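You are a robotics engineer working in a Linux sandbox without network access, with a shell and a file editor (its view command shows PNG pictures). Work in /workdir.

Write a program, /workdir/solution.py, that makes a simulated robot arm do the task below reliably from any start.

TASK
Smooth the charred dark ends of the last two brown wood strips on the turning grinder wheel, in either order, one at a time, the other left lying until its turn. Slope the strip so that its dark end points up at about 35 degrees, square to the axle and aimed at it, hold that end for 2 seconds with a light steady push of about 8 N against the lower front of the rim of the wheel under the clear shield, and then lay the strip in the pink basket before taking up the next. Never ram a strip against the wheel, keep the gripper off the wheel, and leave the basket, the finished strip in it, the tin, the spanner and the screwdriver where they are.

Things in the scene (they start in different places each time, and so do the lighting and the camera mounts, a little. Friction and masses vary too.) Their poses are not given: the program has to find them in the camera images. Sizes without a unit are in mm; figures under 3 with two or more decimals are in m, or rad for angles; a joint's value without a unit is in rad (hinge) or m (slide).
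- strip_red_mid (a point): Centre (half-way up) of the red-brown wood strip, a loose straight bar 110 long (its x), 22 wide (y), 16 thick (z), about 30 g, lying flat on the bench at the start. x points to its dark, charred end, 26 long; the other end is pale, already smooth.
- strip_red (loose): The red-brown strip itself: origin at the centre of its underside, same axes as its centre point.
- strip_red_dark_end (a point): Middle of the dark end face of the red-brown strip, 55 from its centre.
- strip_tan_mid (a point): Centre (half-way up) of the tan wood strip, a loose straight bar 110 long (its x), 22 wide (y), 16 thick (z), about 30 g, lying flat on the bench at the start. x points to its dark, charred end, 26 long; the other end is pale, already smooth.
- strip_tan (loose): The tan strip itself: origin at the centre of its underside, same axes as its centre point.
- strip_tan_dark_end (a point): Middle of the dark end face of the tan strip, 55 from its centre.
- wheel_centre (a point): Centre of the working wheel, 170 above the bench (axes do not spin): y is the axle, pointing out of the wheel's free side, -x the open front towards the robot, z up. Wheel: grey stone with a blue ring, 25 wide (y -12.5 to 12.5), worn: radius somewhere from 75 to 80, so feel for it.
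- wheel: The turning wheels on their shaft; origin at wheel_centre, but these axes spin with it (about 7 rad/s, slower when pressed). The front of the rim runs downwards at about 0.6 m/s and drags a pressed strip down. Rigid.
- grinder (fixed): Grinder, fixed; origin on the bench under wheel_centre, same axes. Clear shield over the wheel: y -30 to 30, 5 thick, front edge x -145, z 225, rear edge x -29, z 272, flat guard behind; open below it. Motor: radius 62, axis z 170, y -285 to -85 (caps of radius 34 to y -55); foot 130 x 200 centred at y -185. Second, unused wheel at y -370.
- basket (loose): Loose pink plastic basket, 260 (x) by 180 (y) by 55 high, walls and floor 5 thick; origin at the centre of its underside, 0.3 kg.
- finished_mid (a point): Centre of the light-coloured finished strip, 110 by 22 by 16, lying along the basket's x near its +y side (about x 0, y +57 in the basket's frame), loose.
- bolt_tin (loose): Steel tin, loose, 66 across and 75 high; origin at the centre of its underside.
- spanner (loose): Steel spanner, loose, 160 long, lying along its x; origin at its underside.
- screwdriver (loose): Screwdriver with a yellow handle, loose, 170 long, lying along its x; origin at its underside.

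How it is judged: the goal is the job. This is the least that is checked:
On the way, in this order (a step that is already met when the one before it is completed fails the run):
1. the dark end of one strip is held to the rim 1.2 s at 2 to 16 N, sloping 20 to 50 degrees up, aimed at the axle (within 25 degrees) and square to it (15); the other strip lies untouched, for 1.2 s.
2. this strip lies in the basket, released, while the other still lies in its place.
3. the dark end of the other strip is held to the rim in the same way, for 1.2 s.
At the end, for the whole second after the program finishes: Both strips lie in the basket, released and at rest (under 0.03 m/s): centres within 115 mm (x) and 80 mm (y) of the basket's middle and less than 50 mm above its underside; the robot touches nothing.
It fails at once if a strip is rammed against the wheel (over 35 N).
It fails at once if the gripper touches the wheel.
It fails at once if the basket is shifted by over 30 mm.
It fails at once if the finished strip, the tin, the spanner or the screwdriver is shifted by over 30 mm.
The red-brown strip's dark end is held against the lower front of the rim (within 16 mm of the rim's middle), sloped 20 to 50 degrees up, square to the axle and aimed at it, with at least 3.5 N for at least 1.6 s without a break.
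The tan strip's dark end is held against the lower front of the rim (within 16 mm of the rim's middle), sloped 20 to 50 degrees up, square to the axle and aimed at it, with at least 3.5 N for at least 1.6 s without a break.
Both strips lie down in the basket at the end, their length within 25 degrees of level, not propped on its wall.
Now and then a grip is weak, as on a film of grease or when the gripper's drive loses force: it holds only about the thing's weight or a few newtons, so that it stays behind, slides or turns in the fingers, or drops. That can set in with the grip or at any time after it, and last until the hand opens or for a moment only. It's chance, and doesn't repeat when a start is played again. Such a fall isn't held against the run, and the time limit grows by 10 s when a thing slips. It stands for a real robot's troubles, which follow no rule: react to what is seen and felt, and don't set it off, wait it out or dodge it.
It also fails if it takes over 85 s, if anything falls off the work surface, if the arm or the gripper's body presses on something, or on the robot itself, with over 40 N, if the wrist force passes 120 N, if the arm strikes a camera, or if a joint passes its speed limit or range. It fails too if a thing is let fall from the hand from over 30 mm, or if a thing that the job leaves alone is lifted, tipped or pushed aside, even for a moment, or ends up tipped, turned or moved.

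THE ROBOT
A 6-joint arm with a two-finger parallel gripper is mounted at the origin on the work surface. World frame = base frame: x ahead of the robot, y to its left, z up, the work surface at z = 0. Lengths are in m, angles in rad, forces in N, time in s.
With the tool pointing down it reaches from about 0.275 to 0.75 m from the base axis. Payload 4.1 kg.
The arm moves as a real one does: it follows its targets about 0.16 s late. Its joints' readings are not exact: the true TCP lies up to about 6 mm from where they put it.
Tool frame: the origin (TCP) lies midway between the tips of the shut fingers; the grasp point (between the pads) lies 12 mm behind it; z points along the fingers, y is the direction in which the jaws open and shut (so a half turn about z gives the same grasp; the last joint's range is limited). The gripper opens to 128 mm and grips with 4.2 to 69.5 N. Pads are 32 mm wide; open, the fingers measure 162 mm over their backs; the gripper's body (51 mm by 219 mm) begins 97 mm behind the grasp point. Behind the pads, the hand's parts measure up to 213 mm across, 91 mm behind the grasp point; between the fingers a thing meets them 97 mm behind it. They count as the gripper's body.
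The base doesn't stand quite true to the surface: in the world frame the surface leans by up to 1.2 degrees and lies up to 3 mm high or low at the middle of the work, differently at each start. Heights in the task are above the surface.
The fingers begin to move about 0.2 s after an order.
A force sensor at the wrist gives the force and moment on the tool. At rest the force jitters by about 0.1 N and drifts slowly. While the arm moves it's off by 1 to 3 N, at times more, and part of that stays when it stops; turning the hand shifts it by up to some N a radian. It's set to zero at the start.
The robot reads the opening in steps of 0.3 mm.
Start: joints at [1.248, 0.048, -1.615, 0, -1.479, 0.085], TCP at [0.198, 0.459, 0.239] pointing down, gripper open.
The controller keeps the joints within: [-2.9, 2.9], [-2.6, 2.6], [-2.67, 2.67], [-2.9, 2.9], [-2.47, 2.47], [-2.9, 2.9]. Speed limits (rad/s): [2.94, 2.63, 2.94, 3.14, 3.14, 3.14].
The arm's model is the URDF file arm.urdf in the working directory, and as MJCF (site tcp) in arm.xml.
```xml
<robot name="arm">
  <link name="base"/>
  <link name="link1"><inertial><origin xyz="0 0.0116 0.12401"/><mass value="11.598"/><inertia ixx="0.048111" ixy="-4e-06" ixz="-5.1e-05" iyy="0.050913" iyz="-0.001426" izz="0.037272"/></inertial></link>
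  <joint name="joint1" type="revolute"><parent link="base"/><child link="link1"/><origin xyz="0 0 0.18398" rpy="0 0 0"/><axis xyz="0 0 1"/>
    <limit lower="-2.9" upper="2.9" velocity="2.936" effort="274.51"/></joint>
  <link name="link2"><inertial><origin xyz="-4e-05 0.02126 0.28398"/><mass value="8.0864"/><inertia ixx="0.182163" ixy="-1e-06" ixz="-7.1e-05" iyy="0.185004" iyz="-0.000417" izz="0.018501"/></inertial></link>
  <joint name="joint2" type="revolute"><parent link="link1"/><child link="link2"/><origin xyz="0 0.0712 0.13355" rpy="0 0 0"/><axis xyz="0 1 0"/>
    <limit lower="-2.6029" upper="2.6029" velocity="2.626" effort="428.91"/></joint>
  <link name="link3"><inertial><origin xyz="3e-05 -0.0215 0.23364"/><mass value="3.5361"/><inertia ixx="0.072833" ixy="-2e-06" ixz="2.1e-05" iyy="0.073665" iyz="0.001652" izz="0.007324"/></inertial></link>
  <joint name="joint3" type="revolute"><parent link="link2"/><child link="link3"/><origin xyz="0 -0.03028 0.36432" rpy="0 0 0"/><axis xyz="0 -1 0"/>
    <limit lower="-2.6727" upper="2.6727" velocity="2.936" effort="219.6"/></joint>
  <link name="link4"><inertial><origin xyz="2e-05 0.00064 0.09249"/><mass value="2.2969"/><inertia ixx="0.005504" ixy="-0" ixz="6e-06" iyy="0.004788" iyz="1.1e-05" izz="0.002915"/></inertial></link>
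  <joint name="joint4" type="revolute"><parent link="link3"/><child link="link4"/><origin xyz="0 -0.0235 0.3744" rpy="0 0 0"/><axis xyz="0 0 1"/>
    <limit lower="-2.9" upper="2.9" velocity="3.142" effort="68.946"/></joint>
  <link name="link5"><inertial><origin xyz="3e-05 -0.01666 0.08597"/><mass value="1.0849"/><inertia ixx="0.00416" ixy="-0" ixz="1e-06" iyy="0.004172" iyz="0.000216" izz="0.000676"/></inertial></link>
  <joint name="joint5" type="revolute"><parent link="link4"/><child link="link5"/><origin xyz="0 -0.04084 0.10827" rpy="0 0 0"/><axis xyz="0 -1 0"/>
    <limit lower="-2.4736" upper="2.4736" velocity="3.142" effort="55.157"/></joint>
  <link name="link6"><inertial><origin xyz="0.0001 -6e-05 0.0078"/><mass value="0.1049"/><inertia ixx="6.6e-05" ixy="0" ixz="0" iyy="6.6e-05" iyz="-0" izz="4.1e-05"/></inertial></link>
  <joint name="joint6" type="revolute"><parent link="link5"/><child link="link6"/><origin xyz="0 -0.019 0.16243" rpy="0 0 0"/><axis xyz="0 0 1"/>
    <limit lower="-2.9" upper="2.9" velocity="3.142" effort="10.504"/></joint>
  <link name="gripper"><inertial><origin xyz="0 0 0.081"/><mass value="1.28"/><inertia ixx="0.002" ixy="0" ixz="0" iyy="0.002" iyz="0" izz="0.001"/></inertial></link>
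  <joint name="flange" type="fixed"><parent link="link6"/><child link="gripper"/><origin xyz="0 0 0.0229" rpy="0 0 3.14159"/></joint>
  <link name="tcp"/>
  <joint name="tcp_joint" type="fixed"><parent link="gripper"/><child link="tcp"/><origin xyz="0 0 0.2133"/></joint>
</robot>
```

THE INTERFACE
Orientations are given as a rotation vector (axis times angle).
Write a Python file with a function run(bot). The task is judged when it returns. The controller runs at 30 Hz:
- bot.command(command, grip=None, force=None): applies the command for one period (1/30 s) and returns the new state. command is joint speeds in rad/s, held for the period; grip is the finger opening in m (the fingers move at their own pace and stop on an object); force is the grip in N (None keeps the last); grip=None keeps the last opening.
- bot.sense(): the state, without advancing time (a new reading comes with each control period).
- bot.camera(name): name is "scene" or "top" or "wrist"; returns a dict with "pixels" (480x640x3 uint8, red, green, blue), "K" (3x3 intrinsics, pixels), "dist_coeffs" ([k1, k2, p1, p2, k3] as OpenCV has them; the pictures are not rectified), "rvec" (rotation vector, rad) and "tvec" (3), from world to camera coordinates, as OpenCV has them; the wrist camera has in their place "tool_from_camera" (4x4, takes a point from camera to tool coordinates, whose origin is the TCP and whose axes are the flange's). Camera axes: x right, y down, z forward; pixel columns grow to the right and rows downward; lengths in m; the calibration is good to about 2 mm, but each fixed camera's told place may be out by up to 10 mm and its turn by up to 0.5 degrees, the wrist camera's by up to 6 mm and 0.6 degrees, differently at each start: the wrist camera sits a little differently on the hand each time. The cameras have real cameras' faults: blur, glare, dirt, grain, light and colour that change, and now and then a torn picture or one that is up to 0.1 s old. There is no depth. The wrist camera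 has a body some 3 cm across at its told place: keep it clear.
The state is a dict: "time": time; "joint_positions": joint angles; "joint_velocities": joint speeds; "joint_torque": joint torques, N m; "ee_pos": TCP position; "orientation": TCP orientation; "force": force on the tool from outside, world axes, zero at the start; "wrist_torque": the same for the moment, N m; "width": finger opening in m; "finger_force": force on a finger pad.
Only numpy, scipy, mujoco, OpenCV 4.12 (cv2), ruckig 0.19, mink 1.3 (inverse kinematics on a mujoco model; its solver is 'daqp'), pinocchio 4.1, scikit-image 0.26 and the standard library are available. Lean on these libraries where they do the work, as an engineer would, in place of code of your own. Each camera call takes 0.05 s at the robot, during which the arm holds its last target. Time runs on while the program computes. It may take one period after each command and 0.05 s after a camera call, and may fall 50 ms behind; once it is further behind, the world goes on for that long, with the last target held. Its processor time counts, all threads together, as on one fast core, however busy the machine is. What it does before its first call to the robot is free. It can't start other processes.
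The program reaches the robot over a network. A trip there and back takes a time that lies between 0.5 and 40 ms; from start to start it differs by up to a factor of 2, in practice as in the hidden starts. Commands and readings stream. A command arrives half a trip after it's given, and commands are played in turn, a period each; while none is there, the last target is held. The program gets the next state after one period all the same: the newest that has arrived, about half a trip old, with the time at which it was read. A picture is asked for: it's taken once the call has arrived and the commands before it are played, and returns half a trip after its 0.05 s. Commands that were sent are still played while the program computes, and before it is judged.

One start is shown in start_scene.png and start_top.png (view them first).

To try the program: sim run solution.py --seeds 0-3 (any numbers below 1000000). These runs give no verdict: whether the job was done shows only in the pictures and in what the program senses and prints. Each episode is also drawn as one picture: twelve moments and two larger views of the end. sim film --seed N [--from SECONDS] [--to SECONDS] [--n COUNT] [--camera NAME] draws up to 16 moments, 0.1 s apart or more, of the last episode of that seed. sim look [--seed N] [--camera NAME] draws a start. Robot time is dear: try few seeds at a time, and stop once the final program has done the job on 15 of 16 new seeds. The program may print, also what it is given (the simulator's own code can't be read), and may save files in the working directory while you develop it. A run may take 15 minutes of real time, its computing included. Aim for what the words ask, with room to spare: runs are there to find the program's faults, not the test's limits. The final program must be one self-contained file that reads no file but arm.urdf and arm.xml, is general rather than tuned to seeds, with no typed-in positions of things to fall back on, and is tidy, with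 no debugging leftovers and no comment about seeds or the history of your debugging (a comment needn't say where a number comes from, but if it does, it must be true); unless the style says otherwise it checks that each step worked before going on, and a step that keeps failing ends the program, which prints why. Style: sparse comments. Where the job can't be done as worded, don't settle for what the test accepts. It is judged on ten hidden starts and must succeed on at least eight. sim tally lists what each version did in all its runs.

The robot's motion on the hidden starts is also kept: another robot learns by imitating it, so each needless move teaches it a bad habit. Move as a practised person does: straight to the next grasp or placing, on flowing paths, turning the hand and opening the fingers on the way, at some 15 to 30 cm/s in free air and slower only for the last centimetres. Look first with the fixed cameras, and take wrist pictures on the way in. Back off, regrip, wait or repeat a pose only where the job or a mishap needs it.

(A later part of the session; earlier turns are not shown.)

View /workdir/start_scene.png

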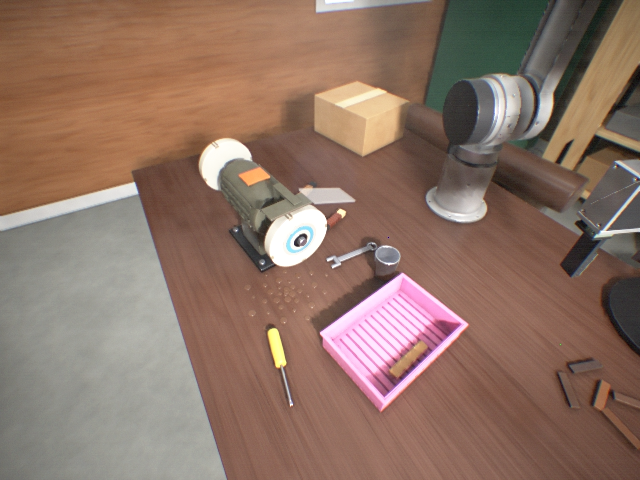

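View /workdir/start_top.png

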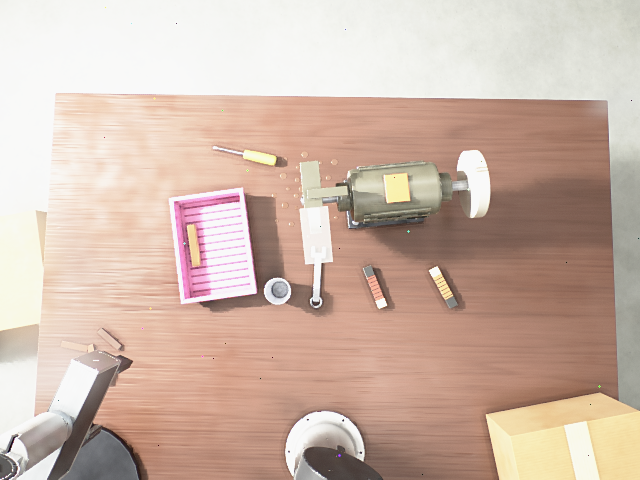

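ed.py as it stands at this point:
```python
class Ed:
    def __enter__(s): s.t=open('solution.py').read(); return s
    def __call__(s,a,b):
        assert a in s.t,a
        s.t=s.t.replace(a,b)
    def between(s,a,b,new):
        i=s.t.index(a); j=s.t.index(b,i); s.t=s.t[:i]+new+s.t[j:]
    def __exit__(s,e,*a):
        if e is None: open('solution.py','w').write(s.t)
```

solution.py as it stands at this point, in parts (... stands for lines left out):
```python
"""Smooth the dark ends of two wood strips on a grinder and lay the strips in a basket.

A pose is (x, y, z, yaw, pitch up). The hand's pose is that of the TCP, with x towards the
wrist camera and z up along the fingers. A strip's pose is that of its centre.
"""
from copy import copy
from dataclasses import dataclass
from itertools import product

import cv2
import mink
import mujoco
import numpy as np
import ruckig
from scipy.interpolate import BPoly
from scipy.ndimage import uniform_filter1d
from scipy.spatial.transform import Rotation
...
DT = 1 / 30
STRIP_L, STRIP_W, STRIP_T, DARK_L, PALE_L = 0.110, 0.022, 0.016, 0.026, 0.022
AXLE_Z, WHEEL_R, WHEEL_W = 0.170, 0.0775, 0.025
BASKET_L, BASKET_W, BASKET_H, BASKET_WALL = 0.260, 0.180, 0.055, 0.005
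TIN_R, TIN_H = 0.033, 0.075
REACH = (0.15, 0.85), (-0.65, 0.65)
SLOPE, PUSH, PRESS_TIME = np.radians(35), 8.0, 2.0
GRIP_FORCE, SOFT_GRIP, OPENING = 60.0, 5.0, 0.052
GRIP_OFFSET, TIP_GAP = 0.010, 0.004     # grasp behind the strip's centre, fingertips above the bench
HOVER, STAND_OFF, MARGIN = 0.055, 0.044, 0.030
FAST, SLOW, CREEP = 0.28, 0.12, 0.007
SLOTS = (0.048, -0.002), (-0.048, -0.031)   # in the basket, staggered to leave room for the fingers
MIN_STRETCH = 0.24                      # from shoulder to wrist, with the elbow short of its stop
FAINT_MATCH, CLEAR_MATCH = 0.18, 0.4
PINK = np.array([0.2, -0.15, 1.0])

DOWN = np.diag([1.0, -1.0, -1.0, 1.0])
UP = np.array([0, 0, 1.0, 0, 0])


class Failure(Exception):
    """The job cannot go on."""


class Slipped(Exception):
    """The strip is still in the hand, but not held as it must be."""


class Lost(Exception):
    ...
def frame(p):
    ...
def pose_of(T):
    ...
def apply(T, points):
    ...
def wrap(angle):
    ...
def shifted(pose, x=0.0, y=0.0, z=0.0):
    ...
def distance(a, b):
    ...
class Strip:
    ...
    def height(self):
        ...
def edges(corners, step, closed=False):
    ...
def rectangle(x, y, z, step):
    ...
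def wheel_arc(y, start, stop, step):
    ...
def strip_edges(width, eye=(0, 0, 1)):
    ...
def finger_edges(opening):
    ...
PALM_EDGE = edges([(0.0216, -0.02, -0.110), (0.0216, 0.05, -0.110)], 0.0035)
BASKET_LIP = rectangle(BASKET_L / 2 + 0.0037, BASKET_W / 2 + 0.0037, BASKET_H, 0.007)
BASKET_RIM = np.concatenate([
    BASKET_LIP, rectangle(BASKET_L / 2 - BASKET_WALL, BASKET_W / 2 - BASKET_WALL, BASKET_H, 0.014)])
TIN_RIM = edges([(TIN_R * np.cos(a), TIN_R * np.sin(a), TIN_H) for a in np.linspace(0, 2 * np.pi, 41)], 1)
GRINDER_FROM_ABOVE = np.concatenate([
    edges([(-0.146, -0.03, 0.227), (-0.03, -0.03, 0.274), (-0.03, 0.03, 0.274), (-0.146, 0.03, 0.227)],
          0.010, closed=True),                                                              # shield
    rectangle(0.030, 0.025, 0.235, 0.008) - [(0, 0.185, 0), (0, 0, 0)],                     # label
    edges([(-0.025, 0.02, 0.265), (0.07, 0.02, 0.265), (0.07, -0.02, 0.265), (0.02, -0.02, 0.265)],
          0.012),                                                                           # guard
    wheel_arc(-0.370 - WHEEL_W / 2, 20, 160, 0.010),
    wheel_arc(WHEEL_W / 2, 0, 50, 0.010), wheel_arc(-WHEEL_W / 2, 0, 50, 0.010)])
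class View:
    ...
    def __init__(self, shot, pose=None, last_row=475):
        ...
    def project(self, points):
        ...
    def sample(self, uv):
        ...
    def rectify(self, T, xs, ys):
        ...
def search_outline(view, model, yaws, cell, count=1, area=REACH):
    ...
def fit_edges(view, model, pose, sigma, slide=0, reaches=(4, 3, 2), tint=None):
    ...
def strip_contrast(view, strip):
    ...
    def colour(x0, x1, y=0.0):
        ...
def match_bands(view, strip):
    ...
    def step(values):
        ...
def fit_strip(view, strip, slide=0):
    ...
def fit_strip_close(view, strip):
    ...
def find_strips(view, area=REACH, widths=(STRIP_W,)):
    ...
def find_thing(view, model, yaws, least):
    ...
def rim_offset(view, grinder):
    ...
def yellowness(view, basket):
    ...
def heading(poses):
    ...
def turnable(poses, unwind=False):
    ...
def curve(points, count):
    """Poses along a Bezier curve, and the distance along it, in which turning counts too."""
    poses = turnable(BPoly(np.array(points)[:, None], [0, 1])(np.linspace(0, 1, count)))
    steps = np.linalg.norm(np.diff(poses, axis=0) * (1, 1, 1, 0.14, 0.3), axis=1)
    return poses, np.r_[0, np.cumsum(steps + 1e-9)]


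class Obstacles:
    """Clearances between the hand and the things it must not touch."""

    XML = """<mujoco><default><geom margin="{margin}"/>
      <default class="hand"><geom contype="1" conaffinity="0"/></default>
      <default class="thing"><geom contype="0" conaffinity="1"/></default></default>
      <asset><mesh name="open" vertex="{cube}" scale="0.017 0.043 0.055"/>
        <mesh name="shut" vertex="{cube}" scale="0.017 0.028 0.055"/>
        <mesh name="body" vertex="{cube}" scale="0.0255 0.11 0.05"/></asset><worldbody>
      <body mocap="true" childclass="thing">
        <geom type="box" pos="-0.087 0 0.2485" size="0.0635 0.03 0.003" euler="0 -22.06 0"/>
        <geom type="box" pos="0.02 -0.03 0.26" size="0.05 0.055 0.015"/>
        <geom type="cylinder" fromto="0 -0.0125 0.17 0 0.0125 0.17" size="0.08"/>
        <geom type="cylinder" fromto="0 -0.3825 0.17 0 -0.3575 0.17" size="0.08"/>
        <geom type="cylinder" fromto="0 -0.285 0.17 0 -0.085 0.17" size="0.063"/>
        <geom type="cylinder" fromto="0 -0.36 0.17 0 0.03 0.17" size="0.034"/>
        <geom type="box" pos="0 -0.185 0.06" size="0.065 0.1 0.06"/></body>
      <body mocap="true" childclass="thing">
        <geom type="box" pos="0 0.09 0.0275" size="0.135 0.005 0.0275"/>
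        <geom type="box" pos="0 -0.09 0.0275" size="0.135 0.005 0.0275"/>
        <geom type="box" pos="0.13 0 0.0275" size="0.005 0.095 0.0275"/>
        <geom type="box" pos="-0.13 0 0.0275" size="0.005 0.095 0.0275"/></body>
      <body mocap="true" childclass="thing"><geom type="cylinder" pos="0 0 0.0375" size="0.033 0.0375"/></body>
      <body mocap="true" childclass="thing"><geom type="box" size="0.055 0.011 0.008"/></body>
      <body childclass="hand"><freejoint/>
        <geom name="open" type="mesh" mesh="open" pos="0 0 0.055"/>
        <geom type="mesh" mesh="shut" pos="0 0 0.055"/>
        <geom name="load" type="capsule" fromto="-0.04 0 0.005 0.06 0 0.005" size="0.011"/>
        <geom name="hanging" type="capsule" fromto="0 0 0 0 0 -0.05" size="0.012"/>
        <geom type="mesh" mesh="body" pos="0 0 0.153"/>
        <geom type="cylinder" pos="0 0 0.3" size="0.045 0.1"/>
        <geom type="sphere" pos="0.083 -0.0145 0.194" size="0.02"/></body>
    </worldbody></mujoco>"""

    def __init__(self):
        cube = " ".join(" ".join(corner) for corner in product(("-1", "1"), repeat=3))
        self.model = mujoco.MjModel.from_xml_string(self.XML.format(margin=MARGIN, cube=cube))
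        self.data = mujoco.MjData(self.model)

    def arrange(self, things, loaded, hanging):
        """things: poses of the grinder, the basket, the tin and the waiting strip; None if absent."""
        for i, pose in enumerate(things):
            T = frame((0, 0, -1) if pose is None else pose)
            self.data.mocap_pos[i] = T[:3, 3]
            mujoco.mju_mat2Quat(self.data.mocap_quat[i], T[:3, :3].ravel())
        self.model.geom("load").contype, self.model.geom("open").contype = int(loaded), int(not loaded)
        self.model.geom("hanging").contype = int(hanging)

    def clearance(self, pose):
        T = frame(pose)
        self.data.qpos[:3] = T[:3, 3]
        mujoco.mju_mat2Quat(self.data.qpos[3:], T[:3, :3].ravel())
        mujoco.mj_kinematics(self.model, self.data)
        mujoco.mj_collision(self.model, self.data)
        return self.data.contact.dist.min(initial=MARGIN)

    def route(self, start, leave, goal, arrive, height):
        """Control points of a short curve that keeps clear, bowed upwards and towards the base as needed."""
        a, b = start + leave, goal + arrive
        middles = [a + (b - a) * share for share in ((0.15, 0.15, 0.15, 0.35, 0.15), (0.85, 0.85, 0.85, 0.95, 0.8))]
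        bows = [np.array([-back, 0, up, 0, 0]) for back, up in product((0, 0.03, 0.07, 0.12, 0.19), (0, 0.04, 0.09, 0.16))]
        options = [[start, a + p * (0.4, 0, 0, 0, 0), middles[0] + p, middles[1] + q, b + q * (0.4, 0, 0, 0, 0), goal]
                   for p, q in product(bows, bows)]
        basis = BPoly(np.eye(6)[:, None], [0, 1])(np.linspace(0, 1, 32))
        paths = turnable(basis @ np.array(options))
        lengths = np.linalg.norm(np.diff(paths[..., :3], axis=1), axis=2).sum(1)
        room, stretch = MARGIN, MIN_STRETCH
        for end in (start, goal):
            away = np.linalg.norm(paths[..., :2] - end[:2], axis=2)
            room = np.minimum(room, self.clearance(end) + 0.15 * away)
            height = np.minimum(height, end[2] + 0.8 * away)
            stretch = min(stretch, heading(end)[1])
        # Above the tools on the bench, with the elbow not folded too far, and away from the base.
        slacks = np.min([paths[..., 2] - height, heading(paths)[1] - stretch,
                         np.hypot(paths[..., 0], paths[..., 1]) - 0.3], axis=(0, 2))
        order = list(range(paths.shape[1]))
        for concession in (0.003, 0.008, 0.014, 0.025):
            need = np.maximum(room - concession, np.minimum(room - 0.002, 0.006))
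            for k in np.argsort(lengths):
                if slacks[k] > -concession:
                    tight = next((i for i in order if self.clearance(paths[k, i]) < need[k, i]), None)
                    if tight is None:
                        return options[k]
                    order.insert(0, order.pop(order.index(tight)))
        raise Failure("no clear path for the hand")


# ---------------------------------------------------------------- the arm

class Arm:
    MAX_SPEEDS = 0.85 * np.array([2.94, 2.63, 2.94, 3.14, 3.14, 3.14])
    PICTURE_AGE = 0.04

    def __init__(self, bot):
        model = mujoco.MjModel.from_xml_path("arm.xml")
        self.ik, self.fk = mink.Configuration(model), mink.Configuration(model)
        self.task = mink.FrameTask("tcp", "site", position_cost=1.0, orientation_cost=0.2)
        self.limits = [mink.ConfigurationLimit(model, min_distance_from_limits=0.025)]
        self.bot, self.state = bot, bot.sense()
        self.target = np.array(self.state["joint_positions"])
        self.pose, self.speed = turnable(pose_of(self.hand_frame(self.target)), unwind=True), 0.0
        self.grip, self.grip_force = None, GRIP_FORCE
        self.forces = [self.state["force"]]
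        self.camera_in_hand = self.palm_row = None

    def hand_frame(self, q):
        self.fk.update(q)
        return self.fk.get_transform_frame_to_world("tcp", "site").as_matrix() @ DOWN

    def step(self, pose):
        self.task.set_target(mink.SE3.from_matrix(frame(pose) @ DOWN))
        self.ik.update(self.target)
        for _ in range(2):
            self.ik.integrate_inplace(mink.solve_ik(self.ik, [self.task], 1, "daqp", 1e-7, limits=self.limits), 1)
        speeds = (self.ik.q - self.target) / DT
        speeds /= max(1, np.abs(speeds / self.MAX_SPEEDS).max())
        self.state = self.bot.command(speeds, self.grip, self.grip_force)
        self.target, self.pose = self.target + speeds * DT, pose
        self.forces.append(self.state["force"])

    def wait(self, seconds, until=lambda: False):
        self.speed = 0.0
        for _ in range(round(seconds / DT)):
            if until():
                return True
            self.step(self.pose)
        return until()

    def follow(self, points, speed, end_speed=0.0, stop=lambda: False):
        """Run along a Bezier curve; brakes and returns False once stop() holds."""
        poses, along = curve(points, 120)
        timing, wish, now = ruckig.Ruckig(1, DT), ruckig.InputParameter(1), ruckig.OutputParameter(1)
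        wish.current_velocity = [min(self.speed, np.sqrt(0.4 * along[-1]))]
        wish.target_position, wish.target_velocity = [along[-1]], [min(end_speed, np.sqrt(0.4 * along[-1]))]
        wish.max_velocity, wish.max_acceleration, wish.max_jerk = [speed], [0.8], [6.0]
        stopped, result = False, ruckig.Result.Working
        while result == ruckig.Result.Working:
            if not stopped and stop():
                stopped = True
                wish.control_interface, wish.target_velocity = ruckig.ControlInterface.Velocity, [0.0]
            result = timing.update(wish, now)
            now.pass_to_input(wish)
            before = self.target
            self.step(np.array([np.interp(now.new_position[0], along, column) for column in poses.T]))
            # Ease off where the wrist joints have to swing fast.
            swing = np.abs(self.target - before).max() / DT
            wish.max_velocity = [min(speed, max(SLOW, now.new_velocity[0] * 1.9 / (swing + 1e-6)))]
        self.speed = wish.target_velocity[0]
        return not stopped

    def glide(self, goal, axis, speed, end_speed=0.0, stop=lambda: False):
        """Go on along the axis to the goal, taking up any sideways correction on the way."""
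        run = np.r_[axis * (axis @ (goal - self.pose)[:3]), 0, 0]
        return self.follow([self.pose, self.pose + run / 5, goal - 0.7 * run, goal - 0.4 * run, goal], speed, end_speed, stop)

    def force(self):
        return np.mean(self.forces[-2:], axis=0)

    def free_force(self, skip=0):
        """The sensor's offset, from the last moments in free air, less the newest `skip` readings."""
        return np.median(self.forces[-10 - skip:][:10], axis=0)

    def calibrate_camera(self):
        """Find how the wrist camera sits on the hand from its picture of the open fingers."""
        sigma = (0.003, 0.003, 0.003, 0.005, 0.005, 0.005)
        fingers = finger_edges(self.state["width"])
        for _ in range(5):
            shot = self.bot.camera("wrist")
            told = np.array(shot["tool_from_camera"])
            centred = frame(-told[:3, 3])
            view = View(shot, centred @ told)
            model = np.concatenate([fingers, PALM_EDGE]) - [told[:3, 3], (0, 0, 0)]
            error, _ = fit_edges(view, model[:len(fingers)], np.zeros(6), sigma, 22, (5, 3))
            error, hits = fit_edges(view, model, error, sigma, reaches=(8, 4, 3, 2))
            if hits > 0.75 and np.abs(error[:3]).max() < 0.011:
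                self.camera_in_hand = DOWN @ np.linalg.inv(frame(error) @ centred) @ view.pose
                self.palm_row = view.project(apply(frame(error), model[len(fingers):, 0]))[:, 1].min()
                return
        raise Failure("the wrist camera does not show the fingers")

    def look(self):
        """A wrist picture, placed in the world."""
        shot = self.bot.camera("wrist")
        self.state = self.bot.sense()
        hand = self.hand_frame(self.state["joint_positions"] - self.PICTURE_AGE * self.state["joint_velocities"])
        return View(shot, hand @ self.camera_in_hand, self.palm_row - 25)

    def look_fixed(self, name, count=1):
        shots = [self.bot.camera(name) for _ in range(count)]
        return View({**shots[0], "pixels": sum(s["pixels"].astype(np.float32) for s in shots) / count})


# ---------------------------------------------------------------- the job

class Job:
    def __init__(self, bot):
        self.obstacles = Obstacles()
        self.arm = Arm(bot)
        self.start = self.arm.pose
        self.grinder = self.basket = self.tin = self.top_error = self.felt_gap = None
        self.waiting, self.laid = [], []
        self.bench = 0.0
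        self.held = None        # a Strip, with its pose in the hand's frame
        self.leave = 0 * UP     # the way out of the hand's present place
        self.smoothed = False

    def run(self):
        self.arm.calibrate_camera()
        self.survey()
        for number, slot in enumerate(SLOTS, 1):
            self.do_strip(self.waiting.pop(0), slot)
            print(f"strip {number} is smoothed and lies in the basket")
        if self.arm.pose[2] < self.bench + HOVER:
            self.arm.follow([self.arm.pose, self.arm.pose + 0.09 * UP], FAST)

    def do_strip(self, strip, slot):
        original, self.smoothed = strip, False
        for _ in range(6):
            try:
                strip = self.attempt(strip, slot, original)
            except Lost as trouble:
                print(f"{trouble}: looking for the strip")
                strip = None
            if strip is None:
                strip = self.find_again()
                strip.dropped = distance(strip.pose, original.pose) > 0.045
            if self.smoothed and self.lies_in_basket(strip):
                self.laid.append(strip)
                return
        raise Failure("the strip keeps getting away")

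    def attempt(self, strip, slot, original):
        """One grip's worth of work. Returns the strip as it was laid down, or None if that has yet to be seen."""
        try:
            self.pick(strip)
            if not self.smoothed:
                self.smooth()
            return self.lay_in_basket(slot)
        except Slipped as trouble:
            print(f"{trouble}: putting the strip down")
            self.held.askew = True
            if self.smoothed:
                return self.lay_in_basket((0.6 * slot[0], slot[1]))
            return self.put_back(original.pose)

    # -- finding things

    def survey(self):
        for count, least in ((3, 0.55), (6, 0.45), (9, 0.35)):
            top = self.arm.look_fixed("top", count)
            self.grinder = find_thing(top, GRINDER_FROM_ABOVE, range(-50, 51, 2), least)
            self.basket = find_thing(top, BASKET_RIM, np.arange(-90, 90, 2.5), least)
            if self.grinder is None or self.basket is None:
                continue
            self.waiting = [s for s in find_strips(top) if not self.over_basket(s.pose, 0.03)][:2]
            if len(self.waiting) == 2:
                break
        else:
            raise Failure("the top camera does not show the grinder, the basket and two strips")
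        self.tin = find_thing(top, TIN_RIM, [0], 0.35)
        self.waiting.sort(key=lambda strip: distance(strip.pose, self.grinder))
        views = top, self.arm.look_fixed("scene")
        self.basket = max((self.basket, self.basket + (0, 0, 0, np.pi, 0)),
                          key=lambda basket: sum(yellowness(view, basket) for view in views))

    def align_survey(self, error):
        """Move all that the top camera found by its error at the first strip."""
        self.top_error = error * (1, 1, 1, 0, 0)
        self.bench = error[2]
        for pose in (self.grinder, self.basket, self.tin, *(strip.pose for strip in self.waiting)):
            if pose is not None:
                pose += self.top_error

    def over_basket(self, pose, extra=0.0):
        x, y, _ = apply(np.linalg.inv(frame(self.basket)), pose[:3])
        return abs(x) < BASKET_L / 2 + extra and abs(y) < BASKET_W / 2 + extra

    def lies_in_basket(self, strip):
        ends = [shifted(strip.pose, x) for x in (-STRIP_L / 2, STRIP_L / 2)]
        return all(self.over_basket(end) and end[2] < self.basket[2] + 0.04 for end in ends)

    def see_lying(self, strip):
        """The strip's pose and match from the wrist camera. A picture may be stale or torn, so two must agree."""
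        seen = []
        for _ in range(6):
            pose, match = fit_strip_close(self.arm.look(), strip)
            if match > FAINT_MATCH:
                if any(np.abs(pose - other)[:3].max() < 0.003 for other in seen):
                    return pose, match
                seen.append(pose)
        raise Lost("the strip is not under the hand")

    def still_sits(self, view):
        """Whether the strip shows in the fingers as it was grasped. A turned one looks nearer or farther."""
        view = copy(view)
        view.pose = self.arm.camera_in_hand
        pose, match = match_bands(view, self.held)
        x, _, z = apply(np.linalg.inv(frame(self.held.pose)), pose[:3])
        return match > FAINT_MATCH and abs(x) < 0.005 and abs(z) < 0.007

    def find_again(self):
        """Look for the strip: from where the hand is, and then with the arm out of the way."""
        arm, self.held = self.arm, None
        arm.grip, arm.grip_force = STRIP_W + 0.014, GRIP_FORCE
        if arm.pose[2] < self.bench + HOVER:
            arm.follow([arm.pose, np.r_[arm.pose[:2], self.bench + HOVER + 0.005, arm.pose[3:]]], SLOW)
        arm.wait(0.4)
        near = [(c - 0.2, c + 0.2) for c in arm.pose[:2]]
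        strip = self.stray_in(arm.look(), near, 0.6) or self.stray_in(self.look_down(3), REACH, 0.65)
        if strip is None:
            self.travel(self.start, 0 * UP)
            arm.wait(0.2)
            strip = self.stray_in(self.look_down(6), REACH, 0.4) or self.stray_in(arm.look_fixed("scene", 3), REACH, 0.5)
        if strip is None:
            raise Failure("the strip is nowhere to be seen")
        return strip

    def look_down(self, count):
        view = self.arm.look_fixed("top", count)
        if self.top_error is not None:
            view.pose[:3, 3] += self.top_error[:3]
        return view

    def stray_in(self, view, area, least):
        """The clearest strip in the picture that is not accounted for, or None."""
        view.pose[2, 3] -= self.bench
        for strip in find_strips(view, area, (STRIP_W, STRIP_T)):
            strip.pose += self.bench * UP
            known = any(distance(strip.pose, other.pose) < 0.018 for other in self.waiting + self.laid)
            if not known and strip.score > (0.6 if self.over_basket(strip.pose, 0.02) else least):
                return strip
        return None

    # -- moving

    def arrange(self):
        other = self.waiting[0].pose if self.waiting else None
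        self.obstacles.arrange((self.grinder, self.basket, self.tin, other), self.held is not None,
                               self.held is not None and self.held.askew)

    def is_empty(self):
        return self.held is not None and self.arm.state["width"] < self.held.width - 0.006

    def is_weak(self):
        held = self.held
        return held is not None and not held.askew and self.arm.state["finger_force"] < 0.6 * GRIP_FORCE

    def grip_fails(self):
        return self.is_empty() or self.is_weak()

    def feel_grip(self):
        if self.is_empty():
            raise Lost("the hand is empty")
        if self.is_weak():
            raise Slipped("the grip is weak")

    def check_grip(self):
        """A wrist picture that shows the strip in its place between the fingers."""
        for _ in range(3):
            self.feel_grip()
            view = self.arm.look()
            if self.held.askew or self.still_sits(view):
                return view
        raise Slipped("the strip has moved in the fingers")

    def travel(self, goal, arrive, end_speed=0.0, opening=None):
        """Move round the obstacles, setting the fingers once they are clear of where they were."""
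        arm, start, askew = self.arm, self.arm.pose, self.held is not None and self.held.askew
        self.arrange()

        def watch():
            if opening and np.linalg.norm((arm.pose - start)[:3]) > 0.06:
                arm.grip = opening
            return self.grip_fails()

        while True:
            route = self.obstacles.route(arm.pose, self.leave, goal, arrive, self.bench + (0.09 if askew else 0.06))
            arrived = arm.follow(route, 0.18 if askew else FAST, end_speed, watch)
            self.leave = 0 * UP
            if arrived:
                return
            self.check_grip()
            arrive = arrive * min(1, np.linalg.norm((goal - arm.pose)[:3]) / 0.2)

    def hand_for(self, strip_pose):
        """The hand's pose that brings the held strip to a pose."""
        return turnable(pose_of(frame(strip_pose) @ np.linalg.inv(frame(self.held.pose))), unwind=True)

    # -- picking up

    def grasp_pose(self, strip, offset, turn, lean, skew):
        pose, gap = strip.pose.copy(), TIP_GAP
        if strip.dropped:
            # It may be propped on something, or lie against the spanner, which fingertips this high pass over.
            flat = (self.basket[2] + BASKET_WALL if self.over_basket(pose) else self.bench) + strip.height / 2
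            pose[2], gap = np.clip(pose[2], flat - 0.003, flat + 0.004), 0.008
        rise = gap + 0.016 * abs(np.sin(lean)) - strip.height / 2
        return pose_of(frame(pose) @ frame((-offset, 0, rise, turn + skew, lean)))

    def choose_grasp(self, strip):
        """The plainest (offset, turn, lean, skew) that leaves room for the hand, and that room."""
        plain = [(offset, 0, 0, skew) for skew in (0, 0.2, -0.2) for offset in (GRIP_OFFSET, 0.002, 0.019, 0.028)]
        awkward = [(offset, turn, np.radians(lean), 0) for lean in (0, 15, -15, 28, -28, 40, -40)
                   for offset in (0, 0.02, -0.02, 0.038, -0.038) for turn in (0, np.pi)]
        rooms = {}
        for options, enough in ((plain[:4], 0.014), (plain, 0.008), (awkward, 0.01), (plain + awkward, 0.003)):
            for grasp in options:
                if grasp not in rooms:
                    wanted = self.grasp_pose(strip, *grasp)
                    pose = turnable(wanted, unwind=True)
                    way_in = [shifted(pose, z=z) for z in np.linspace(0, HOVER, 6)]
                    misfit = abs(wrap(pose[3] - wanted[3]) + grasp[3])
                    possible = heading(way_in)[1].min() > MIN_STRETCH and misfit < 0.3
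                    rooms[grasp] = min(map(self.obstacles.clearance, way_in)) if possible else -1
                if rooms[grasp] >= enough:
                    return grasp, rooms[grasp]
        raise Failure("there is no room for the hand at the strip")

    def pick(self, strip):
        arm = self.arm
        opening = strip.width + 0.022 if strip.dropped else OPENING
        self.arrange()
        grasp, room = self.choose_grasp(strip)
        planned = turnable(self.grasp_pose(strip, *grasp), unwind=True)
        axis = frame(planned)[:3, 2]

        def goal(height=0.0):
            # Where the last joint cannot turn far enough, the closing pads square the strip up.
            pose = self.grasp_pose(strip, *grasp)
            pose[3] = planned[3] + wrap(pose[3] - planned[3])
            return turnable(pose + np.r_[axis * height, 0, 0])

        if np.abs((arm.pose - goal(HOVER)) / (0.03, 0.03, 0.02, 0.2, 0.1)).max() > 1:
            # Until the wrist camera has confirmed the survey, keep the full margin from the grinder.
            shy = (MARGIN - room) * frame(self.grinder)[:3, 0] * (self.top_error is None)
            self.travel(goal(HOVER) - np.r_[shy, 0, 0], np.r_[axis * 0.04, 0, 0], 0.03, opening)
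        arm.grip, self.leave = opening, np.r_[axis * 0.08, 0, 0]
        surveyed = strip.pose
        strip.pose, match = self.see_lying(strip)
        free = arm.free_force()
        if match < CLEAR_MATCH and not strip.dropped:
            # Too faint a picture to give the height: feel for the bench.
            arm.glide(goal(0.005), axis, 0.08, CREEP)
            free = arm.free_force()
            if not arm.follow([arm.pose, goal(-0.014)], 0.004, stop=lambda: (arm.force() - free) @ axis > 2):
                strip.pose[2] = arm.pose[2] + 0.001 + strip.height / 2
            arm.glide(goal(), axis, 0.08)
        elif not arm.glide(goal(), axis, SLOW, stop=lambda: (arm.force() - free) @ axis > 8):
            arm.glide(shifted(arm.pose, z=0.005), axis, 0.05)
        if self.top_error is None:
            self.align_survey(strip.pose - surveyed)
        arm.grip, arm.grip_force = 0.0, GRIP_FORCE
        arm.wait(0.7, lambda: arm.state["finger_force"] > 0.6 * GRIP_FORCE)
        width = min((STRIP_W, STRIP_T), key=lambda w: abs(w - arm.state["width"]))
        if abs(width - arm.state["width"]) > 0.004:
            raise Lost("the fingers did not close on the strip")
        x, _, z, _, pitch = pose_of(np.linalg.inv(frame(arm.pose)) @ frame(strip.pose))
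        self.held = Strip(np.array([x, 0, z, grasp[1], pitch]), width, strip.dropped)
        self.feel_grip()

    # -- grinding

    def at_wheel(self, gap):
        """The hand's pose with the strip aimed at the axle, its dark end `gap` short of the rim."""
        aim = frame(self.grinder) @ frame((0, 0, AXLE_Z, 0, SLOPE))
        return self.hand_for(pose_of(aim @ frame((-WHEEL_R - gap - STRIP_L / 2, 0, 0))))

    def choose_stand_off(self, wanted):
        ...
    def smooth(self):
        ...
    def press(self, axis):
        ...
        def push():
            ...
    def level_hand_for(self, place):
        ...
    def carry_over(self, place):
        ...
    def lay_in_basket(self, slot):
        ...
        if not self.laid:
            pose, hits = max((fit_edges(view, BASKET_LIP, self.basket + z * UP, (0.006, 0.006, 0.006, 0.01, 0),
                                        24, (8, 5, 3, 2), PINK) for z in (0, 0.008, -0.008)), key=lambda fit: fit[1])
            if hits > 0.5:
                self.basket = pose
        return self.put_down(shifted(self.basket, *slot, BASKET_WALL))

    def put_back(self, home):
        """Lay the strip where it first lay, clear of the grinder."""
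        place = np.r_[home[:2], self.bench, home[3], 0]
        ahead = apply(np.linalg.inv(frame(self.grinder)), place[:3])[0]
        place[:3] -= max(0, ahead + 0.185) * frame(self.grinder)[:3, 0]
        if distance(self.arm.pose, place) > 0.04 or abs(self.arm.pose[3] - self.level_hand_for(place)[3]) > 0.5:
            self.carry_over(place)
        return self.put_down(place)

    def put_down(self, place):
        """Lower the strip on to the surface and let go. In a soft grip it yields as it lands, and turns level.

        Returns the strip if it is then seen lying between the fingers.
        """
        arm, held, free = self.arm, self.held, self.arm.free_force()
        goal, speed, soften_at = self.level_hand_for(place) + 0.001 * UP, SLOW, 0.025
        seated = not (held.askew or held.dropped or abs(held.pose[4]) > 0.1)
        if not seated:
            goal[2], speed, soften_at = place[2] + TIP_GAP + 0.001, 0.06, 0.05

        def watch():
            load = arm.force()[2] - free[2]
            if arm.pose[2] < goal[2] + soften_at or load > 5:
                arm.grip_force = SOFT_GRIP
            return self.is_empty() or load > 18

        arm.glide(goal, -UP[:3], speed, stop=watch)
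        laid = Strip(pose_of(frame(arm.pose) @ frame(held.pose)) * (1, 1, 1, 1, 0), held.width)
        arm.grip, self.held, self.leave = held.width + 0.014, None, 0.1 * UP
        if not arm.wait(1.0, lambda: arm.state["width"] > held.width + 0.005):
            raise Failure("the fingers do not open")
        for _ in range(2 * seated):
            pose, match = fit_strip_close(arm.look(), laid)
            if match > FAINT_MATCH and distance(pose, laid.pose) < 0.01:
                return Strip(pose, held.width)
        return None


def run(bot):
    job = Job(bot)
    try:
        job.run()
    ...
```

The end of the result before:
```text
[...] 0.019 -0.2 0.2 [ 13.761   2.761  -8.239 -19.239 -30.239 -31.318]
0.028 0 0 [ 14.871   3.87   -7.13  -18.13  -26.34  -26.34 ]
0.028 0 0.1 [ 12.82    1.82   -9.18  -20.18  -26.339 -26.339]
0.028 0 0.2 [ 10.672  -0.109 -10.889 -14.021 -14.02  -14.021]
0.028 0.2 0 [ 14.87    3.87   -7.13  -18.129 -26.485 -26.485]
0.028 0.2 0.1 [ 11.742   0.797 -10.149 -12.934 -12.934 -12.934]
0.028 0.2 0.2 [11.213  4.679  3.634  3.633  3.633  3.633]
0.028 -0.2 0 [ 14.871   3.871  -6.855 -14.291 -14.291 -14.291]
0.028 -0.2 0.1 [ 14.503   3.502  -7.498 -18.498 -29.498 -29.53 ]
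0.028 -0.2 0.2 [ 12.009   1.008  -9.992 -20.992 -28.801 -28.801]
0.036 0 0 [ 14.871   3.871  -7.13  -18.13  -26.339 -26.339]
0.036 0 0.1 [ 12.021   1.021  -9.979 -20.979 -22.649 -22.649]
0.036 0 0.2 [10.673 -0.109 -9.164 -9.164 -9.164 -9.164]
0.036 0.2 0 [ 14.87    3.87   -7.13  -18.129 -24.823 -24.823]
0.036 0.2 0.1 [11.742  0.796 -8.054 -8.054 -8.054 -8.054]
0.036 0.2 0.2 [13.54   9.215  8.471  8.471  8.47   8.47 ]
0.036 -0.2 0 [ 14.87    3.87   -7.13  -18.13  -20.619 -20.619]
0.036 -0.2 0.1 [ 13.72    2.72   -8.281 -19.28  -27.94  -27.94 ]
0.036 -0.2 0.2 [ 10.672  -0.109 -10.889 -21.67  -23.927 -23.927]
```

```bash
cd /workdir && cat > mc.py <<'E'
import pickle,time,sys,os,collections
from solution import *
np.set_printoptions(linewidth=200,suppress=True,precision=3)
s0=pickle.load(open('data/s0.pkl','rb'))
class Bot:
    def sense(s): return s0['s']
    def command(s,*a): return s0['s']
def scene(i,j=None):
    r=np.random.default_rng(i);U=r.uniform;j=j or Job(Bot())
    j.grinder=np.array([U(.6,.66),U(-.01,.08),0,U(-.01,.35),0]);j.tin=np.array([U(.385,.425),U(.095,.135),0,0,0])
    j.basket=np.array([U(.485,.545),U(.275,.33),0,U(-.1,.52),0])
    j.waiting=[Strip(np.array([U(.4,.472),U(*y),.008,wrap(U(-.9,.9)+np.pi*r.integers(2)),0])) for y in((-.165,-.105),(-.31,-.255))]
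    return j
if __name__=='__main__':
  j=Job(Bot());C=collections.Counter();N=1500;need=collections.defaultdict(list)
  for i in range(N):
    scene(i,j)
    for k in range(2):
        s=j.waiting.pop(0);j.arrange()
        try:g,room=j.choose_grasp(s)
        except Failure: g=None
        kind='fail' if g is None else 'lean' if g[2] or g[1] or g[0]<-.003 or g[0]>.033 else 'tight' if room<.008 else 'skew' if g[3] else 'offset' if g[0]!=GRIP_OFFSET else 'plain'
        C[k,kind]+=1
        if kind in('lean','fail','tight'):
            best=None
            for sk in (.1,.2,.3,.4,.5,.6,.7):
                rooms=[]
                for off in(-.002,.004,.01,.019,.028):
                    for sg in(1,-1):
                        w=j.grasp_pose(s,off,0,0,sk*sg);p=turnable(w,True)
                        rooms.append(min(j.obstacles.clearance(shifted(p,z=z)) for z in np.linspace(0,HOVER,6)))
                if max(rooms)>.01:best=sk;break
            need[k,best].append(i)
  print(sorted((k,round(100*v/N,1)) for k,v in C.items()));print({k:(len(v),v[:3]) for k,v in need.items()})
E
python mc.py
```

```text
[((0, 'lean'), 7.7), ((0, 'offset'), 8.7), ((0, 'plain'), 79.2), ((0, 'skew'), 4.4), ((1, 'lean'), 0.5), ((1, 'offset'), 2.0), ((1, 'plain'), 96.9), ((1, 'skew'), 0.5)]
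{(0, 0.4): (27, [3, 11, 56]), (0, 0.1): (14, [27, 220, 221]), (0, 0.3): (28, [38, 53, 278]), (1, 0.2): (1, [152]), (0, 0.5): (11, [162, 182, 195]), (0, 0.2): (10, [215, 428, 474]), (0, None): (14, [297, 555, 560]), (0, 0.7): (6, [309, 636, 663]), (0, 0.6): (5, [312, 614, 669]), (1, None): (1, [516]), (1, 0.3): (3, [772, 1285, 1434]), (1, 0.1): (3, [813, 848, 1377])}
```

```bash
cd /workdir && python - <<'E'
from ed import Ed
with Ed() as r:
    r("""        self.waiting.sort(key=lambda strip: distance(strip.pose, self.grinder))
""","""        # A strip in a tight spot waits until the wrist camera has confirmed the survey.
        self.obstacles.arrange((self.grinder, self.basket, self.tin, None), False, False)
        self.waiting.sort(key=lambda strip: (self.room_for(strip, PLAIN_GRASPS[0]) < 0.014, distance(strip.pose, self.grinder)))
""")
    r("""PINK = np.array([0.2, -0.15, 1.0])
""","""PINK = np.array([0.2, -0.15, 1.0])

# Grasps are (offset, turn, lean, skew), the plainest first. The closing pads take out the skew.
PLAIN_GRASPS = [(offset, 0, 0, skew) for skew in (0, 0.2, -0.2, 0.35, -0.35, 0.5, -0.5)
                for offset in (GRIP_OFFSET, 0.002, 0.019, 0.028)]
AWKWARD_GRASPS = [(offset, turn, np.radians(lean), 0) for lean in (0, 15, -15, 28, -28, 40, -40)
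                  for offset in (0, 0.02, -0.02, 0.038, -0.038) for turn in (0, np.pi)]
""")
    r.between("    def choose_grasp(self, strip):","    def pick(self, strip):",'''    def room_for(self, strip, grasp):
        """The hand's least clearance on the way in; negative if the grasp cannot be made."""
        wanted = self.grasp_pose(strip, *grasp)
        pose = turnable(wanted, unwind=True)
        way_in = [shifted(pose, z=z) for z in np.linspace(0, HOVER, 6)]
        if heading(way_in)[1].min() < MIN_STRETCH or abs(wrap(pose[3] - wanted[3]) + grasp[3]) > max(0.3, abs(grasp[3]) + 0.01):
            return -1
        return min(map(self.obstacles.clearance, way_in))

    def choose_grasp(self, strip):
        """The plainest grasp that leaves room for the hand, and that room."""
        room = cache(lambda grasp: self.room_for(strip, grasp))
        for options, enough in ((PLAIN_GRASPS[:4], 0.014), (PLAIN_GRASPS, 0.009), (AWKWARD_GRASPS, 0.01),
                                (PLAIN_GRASPS + AWKWARD_GRASPS, 0.003)):
            for grasp in options:
                if room(grasp) >= enough:
                    return grasp, room(grasp)
        raise Failure("there is no room for the hand at the strip")

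''')
    r("from itertools import product","from functools import cache\nfrom itertools import product")
    r("""        opening = strip.width + 0.022 if strip.dropped else OPENING
        self.arrange()
        grasp, room = self.choose_grasp(strip)
""","""        self.arrange()
        grasp, room = self.choose_grasp(strip)
        opening = (strip.width + 0.022 if strip.dropped else OPENING) + 0.025 * abs(grasp[3])
""")
    r.between("        width = min((STRIP_W, STRIP_T), key","    # -- grinding",'''        width = min((STRIP_W, STRIP_T), key=lambda w: abs(w - arm.state["width"]))
        if abs(width - arm.state["width"]) > 0.004 or arm.state["finger_force"] < 0.6 * GRIP_FORCE:
            self.let_go(width)
            raise Lost("the fingers did not get a firm hold")
        x, _, z, yaw, pitch = pose_of(np.linalg.inv(frame(arm.pose)) @ frame(strip.pose))
        self.held = Strip(np.array([x, 0, z, grasp[1], pitch]), width, strip.dropped)
        if abs(wrap(yaw - grasp[1])) > 0.18:
            # Being squared up may shift the strip along its length.
            arm.wait(0.1)
            pose, match = self.see_held(arm.look())
            if match > FAINT_MATCH:
                self.held.pose[0] = pose[0]

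''')
    r.between("    def still_sits(self, view):","        x, _, z = apply(np.linalg.inv(frame(self.held.pose))",'''    def see_held(self, view):
        """The held strip's pose in the hand's frame, and its match."""
        view = copy(view)
        view.pose = self.arm.camera_in_hand
        return match_bands(view, self.held)

    def still_sits(self, view):
        """Whether the strip shows in the fingers as it was grasped. A turned one looks nearer or farther."""
        pose, match = self.see_held(view)
''')
    r("""            arm.follow([arm.pose, np.r_[arm.pose[:2], self.bench + HOVER + 0.005, arm.pose[3:]]], SLOW)
""","""            arm.follow([arm.pose, shifted(arm.pose, z=self.bench + HOVER + 0.005 - arm.pose[2])], SLOW)
""")
    r.between("    def put_back(self, home):","    def put_down(self, place):",'''    def put_back(self, home):
        """Lay the strip where it first lay, but in line with the wheel and well clear of the shield."""
        x, y, _ = apply(np.linalg.inv(frame(self.grinder)), home[:3])
        place = shifted(self.grinder, min(x, -0.2), y)
        place[2] = self.bench
        self.carry_over(place)
        return self.put_down(place)

''')
    r("""        arm.grip, self.held, self.leave = held.width + 0.014, None, 0.1 * UP
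        if not arm.wait(1.0, lambda: arm.state["width"] > held.width + 0.005):
            raise Failure("the fingers do not open")
""","""        self.let_go(held.width)
        self.leave = 0.1 * UP
""")
    r("""                return Strip(pose, held.width)
        return None
""","""                return Strip(pose, held.width)
        return None

    def let_go(self, width):
        self.arm.grip, self.held = width + 0.014, None
        if not self.arm.wait(1.0, lambda: self.arm.state["width"] > width + 0.005):
            raise Failure("the fingers do not open")
""")
E
python mc.py
cat > mc2.py <<'E'
from mc import *
import multiprocessing as mp
def one(i):
    j=scene(i);a=j.arm;P=[];o=[];bad=[]
    j.obstacles.arrange((j.grinder,j.basket,j.tin,None),False,False)
    j.waiting.sort(key=lambda strip: (j.room_for(strip, PLAIN_GRASPS[0]) < 0.014, distance(strip.pose, j.grinder)))
    def st(p): a.pose=p;P.append(p)
    a.step=st;j.grip_fails=lambda:False
    def chk(name,f):
        n=len(P);p0=a.pose;t=time.time();f();t=time.time()-t;p=np.array(P[n:]);j.arrange()
        c=min(map(j.obstacles.clearance,p));ratio=np.linalg.norm(np.diff(p[:,:3],axis=0),axis=1).sum()/max(np.linalg.norm(p[-1,:3]-p0[:3]),.1)
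        o.append((name,c,ratio,t,heading(p)[1].min()))
    home=None
    def pick(s):
        j.arrange();g,room=j.choose_grasp(s);gp=turnable(j.grasp_pose(s,*g),True);ax=frame(gp)[:3,2]
        chk('to',lambda:j.travel(shifted(gp,z=HOVER),np.r_[.04*ax,0,0],.03));chk('down',lambda:a.glide(gp,ax,.1))
        x,_,z,_,pitch=pose_of(np.linalg.inv(frame(gp))@frame(s.pose));j.held=Strip(np.array([x,0,z,g[1],pitch]));j.leave=np.r_[.08*ax,0,0];return g
    def back(s):
        j.held.askew=True
        def pd(place):
            g=j.level_hand_for(place);g[2]=.005;a.glide(g,UP[:3],.1);return Strip(pose_of(frame(g)@frame(j.held.pose))*(1,1,0,1,0)+.008*UP)
        j.put_down=pd;R=[]
        chk('back',lambda:R.append(j.put_back(s.pose)));j.held=None;j.leave=.1*UP;return R[0]
    try:
      for slot in SLOTS:
        s=j.waiting.pop(0);g=pick(s)
        if g not in PLAIN_GRASPS:
            g=pick(back(s))
            if g not in PLAIN_GRASPS: bad.append('again')
        b=np.r_[frame(j.grinder)[:3, :3] @ (-0.04, 0, 0.01), 0, -0.1]
        for rep in range(1+(i%3==0)):
            if rep: g=pick(back(s))
            so=j.choose_stand_off(STAND_OFF+.01-j.held.pose[0])
            chk('wheel',lambda:j.travel(j.at_wheel(so),b,.04));ax=frame(a.pose)[:3,0];a.glide(j.at_wheel(.02),ax,.1,.08);j.leave=b
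        place=shifted(j.basket,*slot,.005);chk('basket',lambda:j.carry_over(place));a.glide(j.level_hand_for(place),UP[:3],.1);j.held=None;j.leave=.1*UP
    except Failure as e: bad.append((str(e),[x[0] for x in o]))
    return i,o,bad
if __name__=='__main__':
    R=mp.Pool().map(one,range(int(sys.argv[1])))
    for i,o,bad in R:
        if bad:print(i,bad)
    for n in('to','down','back','wheel','basket'):
        A=np.array([(i,*x[1:]) for i,o,_ in R for x in o if x[0]==n])
        print(n,len(A),'clear',np.percentile(A[:,1],[0,1,5])*1e3,A[A[:,1].argsort()[:4],0],'ratio',np.percentile(A[:,2],[50,95,100]),'t',np.percentile(A[:,3],[50,99,100]),'stretch',A[:,4].min().round(3))
E
nproc; time python mc2.py 600
```

```text
[((0, 'lean'), 2.7), ((0, 'offset'), 8.4), ((0, 'plain'), 79.0), ((0, 'skew'), 9.9), ((1, 'lean'), 0.1), ((1, 'offset'), 2.0), ((1, 'plain'), 96.9), ((1, 'skew'), 1.0)]
{(0, 0.4): (5, [190, 575, 805]), (0, None): (15, [263, 297, 555]), (0, 0.3): (4, [278, 529, 643]), (0, 0.7): (6, [309, 636, 663]), (0, 0.6): (6, [312, 614, 669]), (1, None): (1, [516]), (0, 0.5): (2, [681, 1200]), (0, 0.1): (2, [918, 1255]), (1, 0.3): (1, [1285])}
4
1 [('no clear path for the hand', ['to', 'down'])]
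53 [('no clear path for the hand', ['to', 'down', 'wheel'])]
63 [('no clear path for the hand', ['to', 'down'])]
73 [('no clear path for the hand', ['to', 'down', 'wheel', 'basket'])]
105 [('no clear path for the hand', ['to', 'down'])]
120 [('no clear path for the hand', ['to', 'down', 'wheel', 'back', 'to', 'down', 'wheel', 'basket'])]
122 [('no clear path for the hand', ['to', 'down', 'wheel', 'basket'])]
126 [('no clear path for the hand', ['to', 'down', 'wheel', 'back', 'to', 'down', 'wheel'])]
129 [('no clear path for the hand', ['to', 'down', 'wheel', 'back', 'to', 'down', 'wheel', 'basket'])]
162 [('no clear path for the hand', ['to', 'down', 'wheel', 'back', 'to', 'down', 'wheel', 'basket'])]
182 [('no clear path for the hand', ['to', 'down', 'wheel', 'basket'])]
188 [('no clear path for the hand', ['to', 'down', 'wheel', 'basket'])]
190 [('no clear path for the hand', ['to', 'down', 'wheel', 'basket', 'to', 'down', 'back'])]
253 [('no clear path for the hand', ['to', 'down', 'wheel'])]
264 [('no clear path for the hand', ['to', 'down', 'wheel', 'back', 'to', 'down', 'wheel', 'basket'])]
279 [('no clear path for the hand', ['to', 'down', 'wheel', 'back', 'to', 'down', 'wheel'])]
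295 [('no clear path for the hand', ['to', 'down', 'wheel', 'basket'])]
302 [('no clear path for the hand', ['to', 'down', 'wheel', 'basket'])]
350 [('no clear path for the hand', ['to', 'down', 'wheel', 'basket'])]
355 [('no clear path for the hand', ['to', 'down', 'wheel', 'basket'])]
364 [('no clear path for the hand', ['to', 'down', 'wheel', 'basket', 'to', 'down'])]
394 [('no clear path for the hand', ['to', 'down', 'wheel', 'basket'])]
434 [('no clear path for the hand', ['to', 'down', 'wheel', 'basket', 'to', 'down', 'wheel'])]
449 [('no clear path for the hand', ['to', 'down', 'wheel', 'basket'])]
455 [('no clear path for the hand', ['to', 'down'])]
457 [('no clear path for the hand', ['to', 'down', 'wheel'])]
475 [('no clear path for the hand', ['to', 'down', 'wheel'])]
480 [('no clear path for the hand', ['to', 'down', 'wheel', 'back', 'to', 'down', 'wheel', 'basket'])]
483 [('no clear path for the hand', ['to', 'down', 'wheel', 'back', 'to', 'down', 'wheel', 'basket'])]
497 [('no clear path for the hand', ['to', 'down', 'wheel', 'basket'])]
498 [('no clear path for the hand', ['to', 'down'])]
502 [('no clear path for the hand', ['to', 'down', 'wheel', 'basket'])]
512 [('no clear path for the hand', ['to', 'down'])]
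534 [('no clear path for the hand', ['to', 'down', 'wheel', 'back', 'to', 'down', 'wheel'])]
539 [('no clear path for the hand', ['to', 'down', 'wheel', 'basket'])]
552 [('no clear path for the hand', ['to', 'down', 'wheel', 'back', 'to', 'down', 'wheel', 'basket'])]
562 [('no clear path for the hand', ['to', 'down', 'wheel', 'basket'])]
575 [('no clear path for the hand', ['to', 'down', 'wheel', 'basket'])]
579 [('no clear path for the hand', ['to', 'down', 'wheel', 'back', 'to', 'down', 'wheel'])]
587 [('no clear path for the hand', ['to', 'down', 'wheel', 'basket'])]
to 1555 clear [ 4.644  9.389 15.433] [582.  32. 485. 520.] ratio [1.211 1.334 2.548] t [0.01  0.125 0.226] stretch 0.284
down 1555 clear [ 9.061 10.414 15.278] [ 92. 177. 396. 328.] ratio [0.54 0.54 0.54] t [0.001 0.001 0.005] stretch 0.292
back 393 clear [-15.857   4.801  11.402] [126. 190. 195. 591.] ratio [1.653 2.115 3.338] t [0.009 0.019 0.03 ] stretch 0.245
wheel 1538 clear [-15.855   8.169  13.7  ] [126. 126. 475.  53.] ratio [1.27  2.109 3.602] t [0.008 0.063 0.109] stretch 0.237
basket 1146 clear [ 4.598  4.918 12.49 ] [526. 149. 103. 374.] ratio [1.282 1.431 1.844] t [0.021 0.054 0.103] stretch 0.239

real	0m28.862s
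user	1m48.089s
sys	0m1.321s
```

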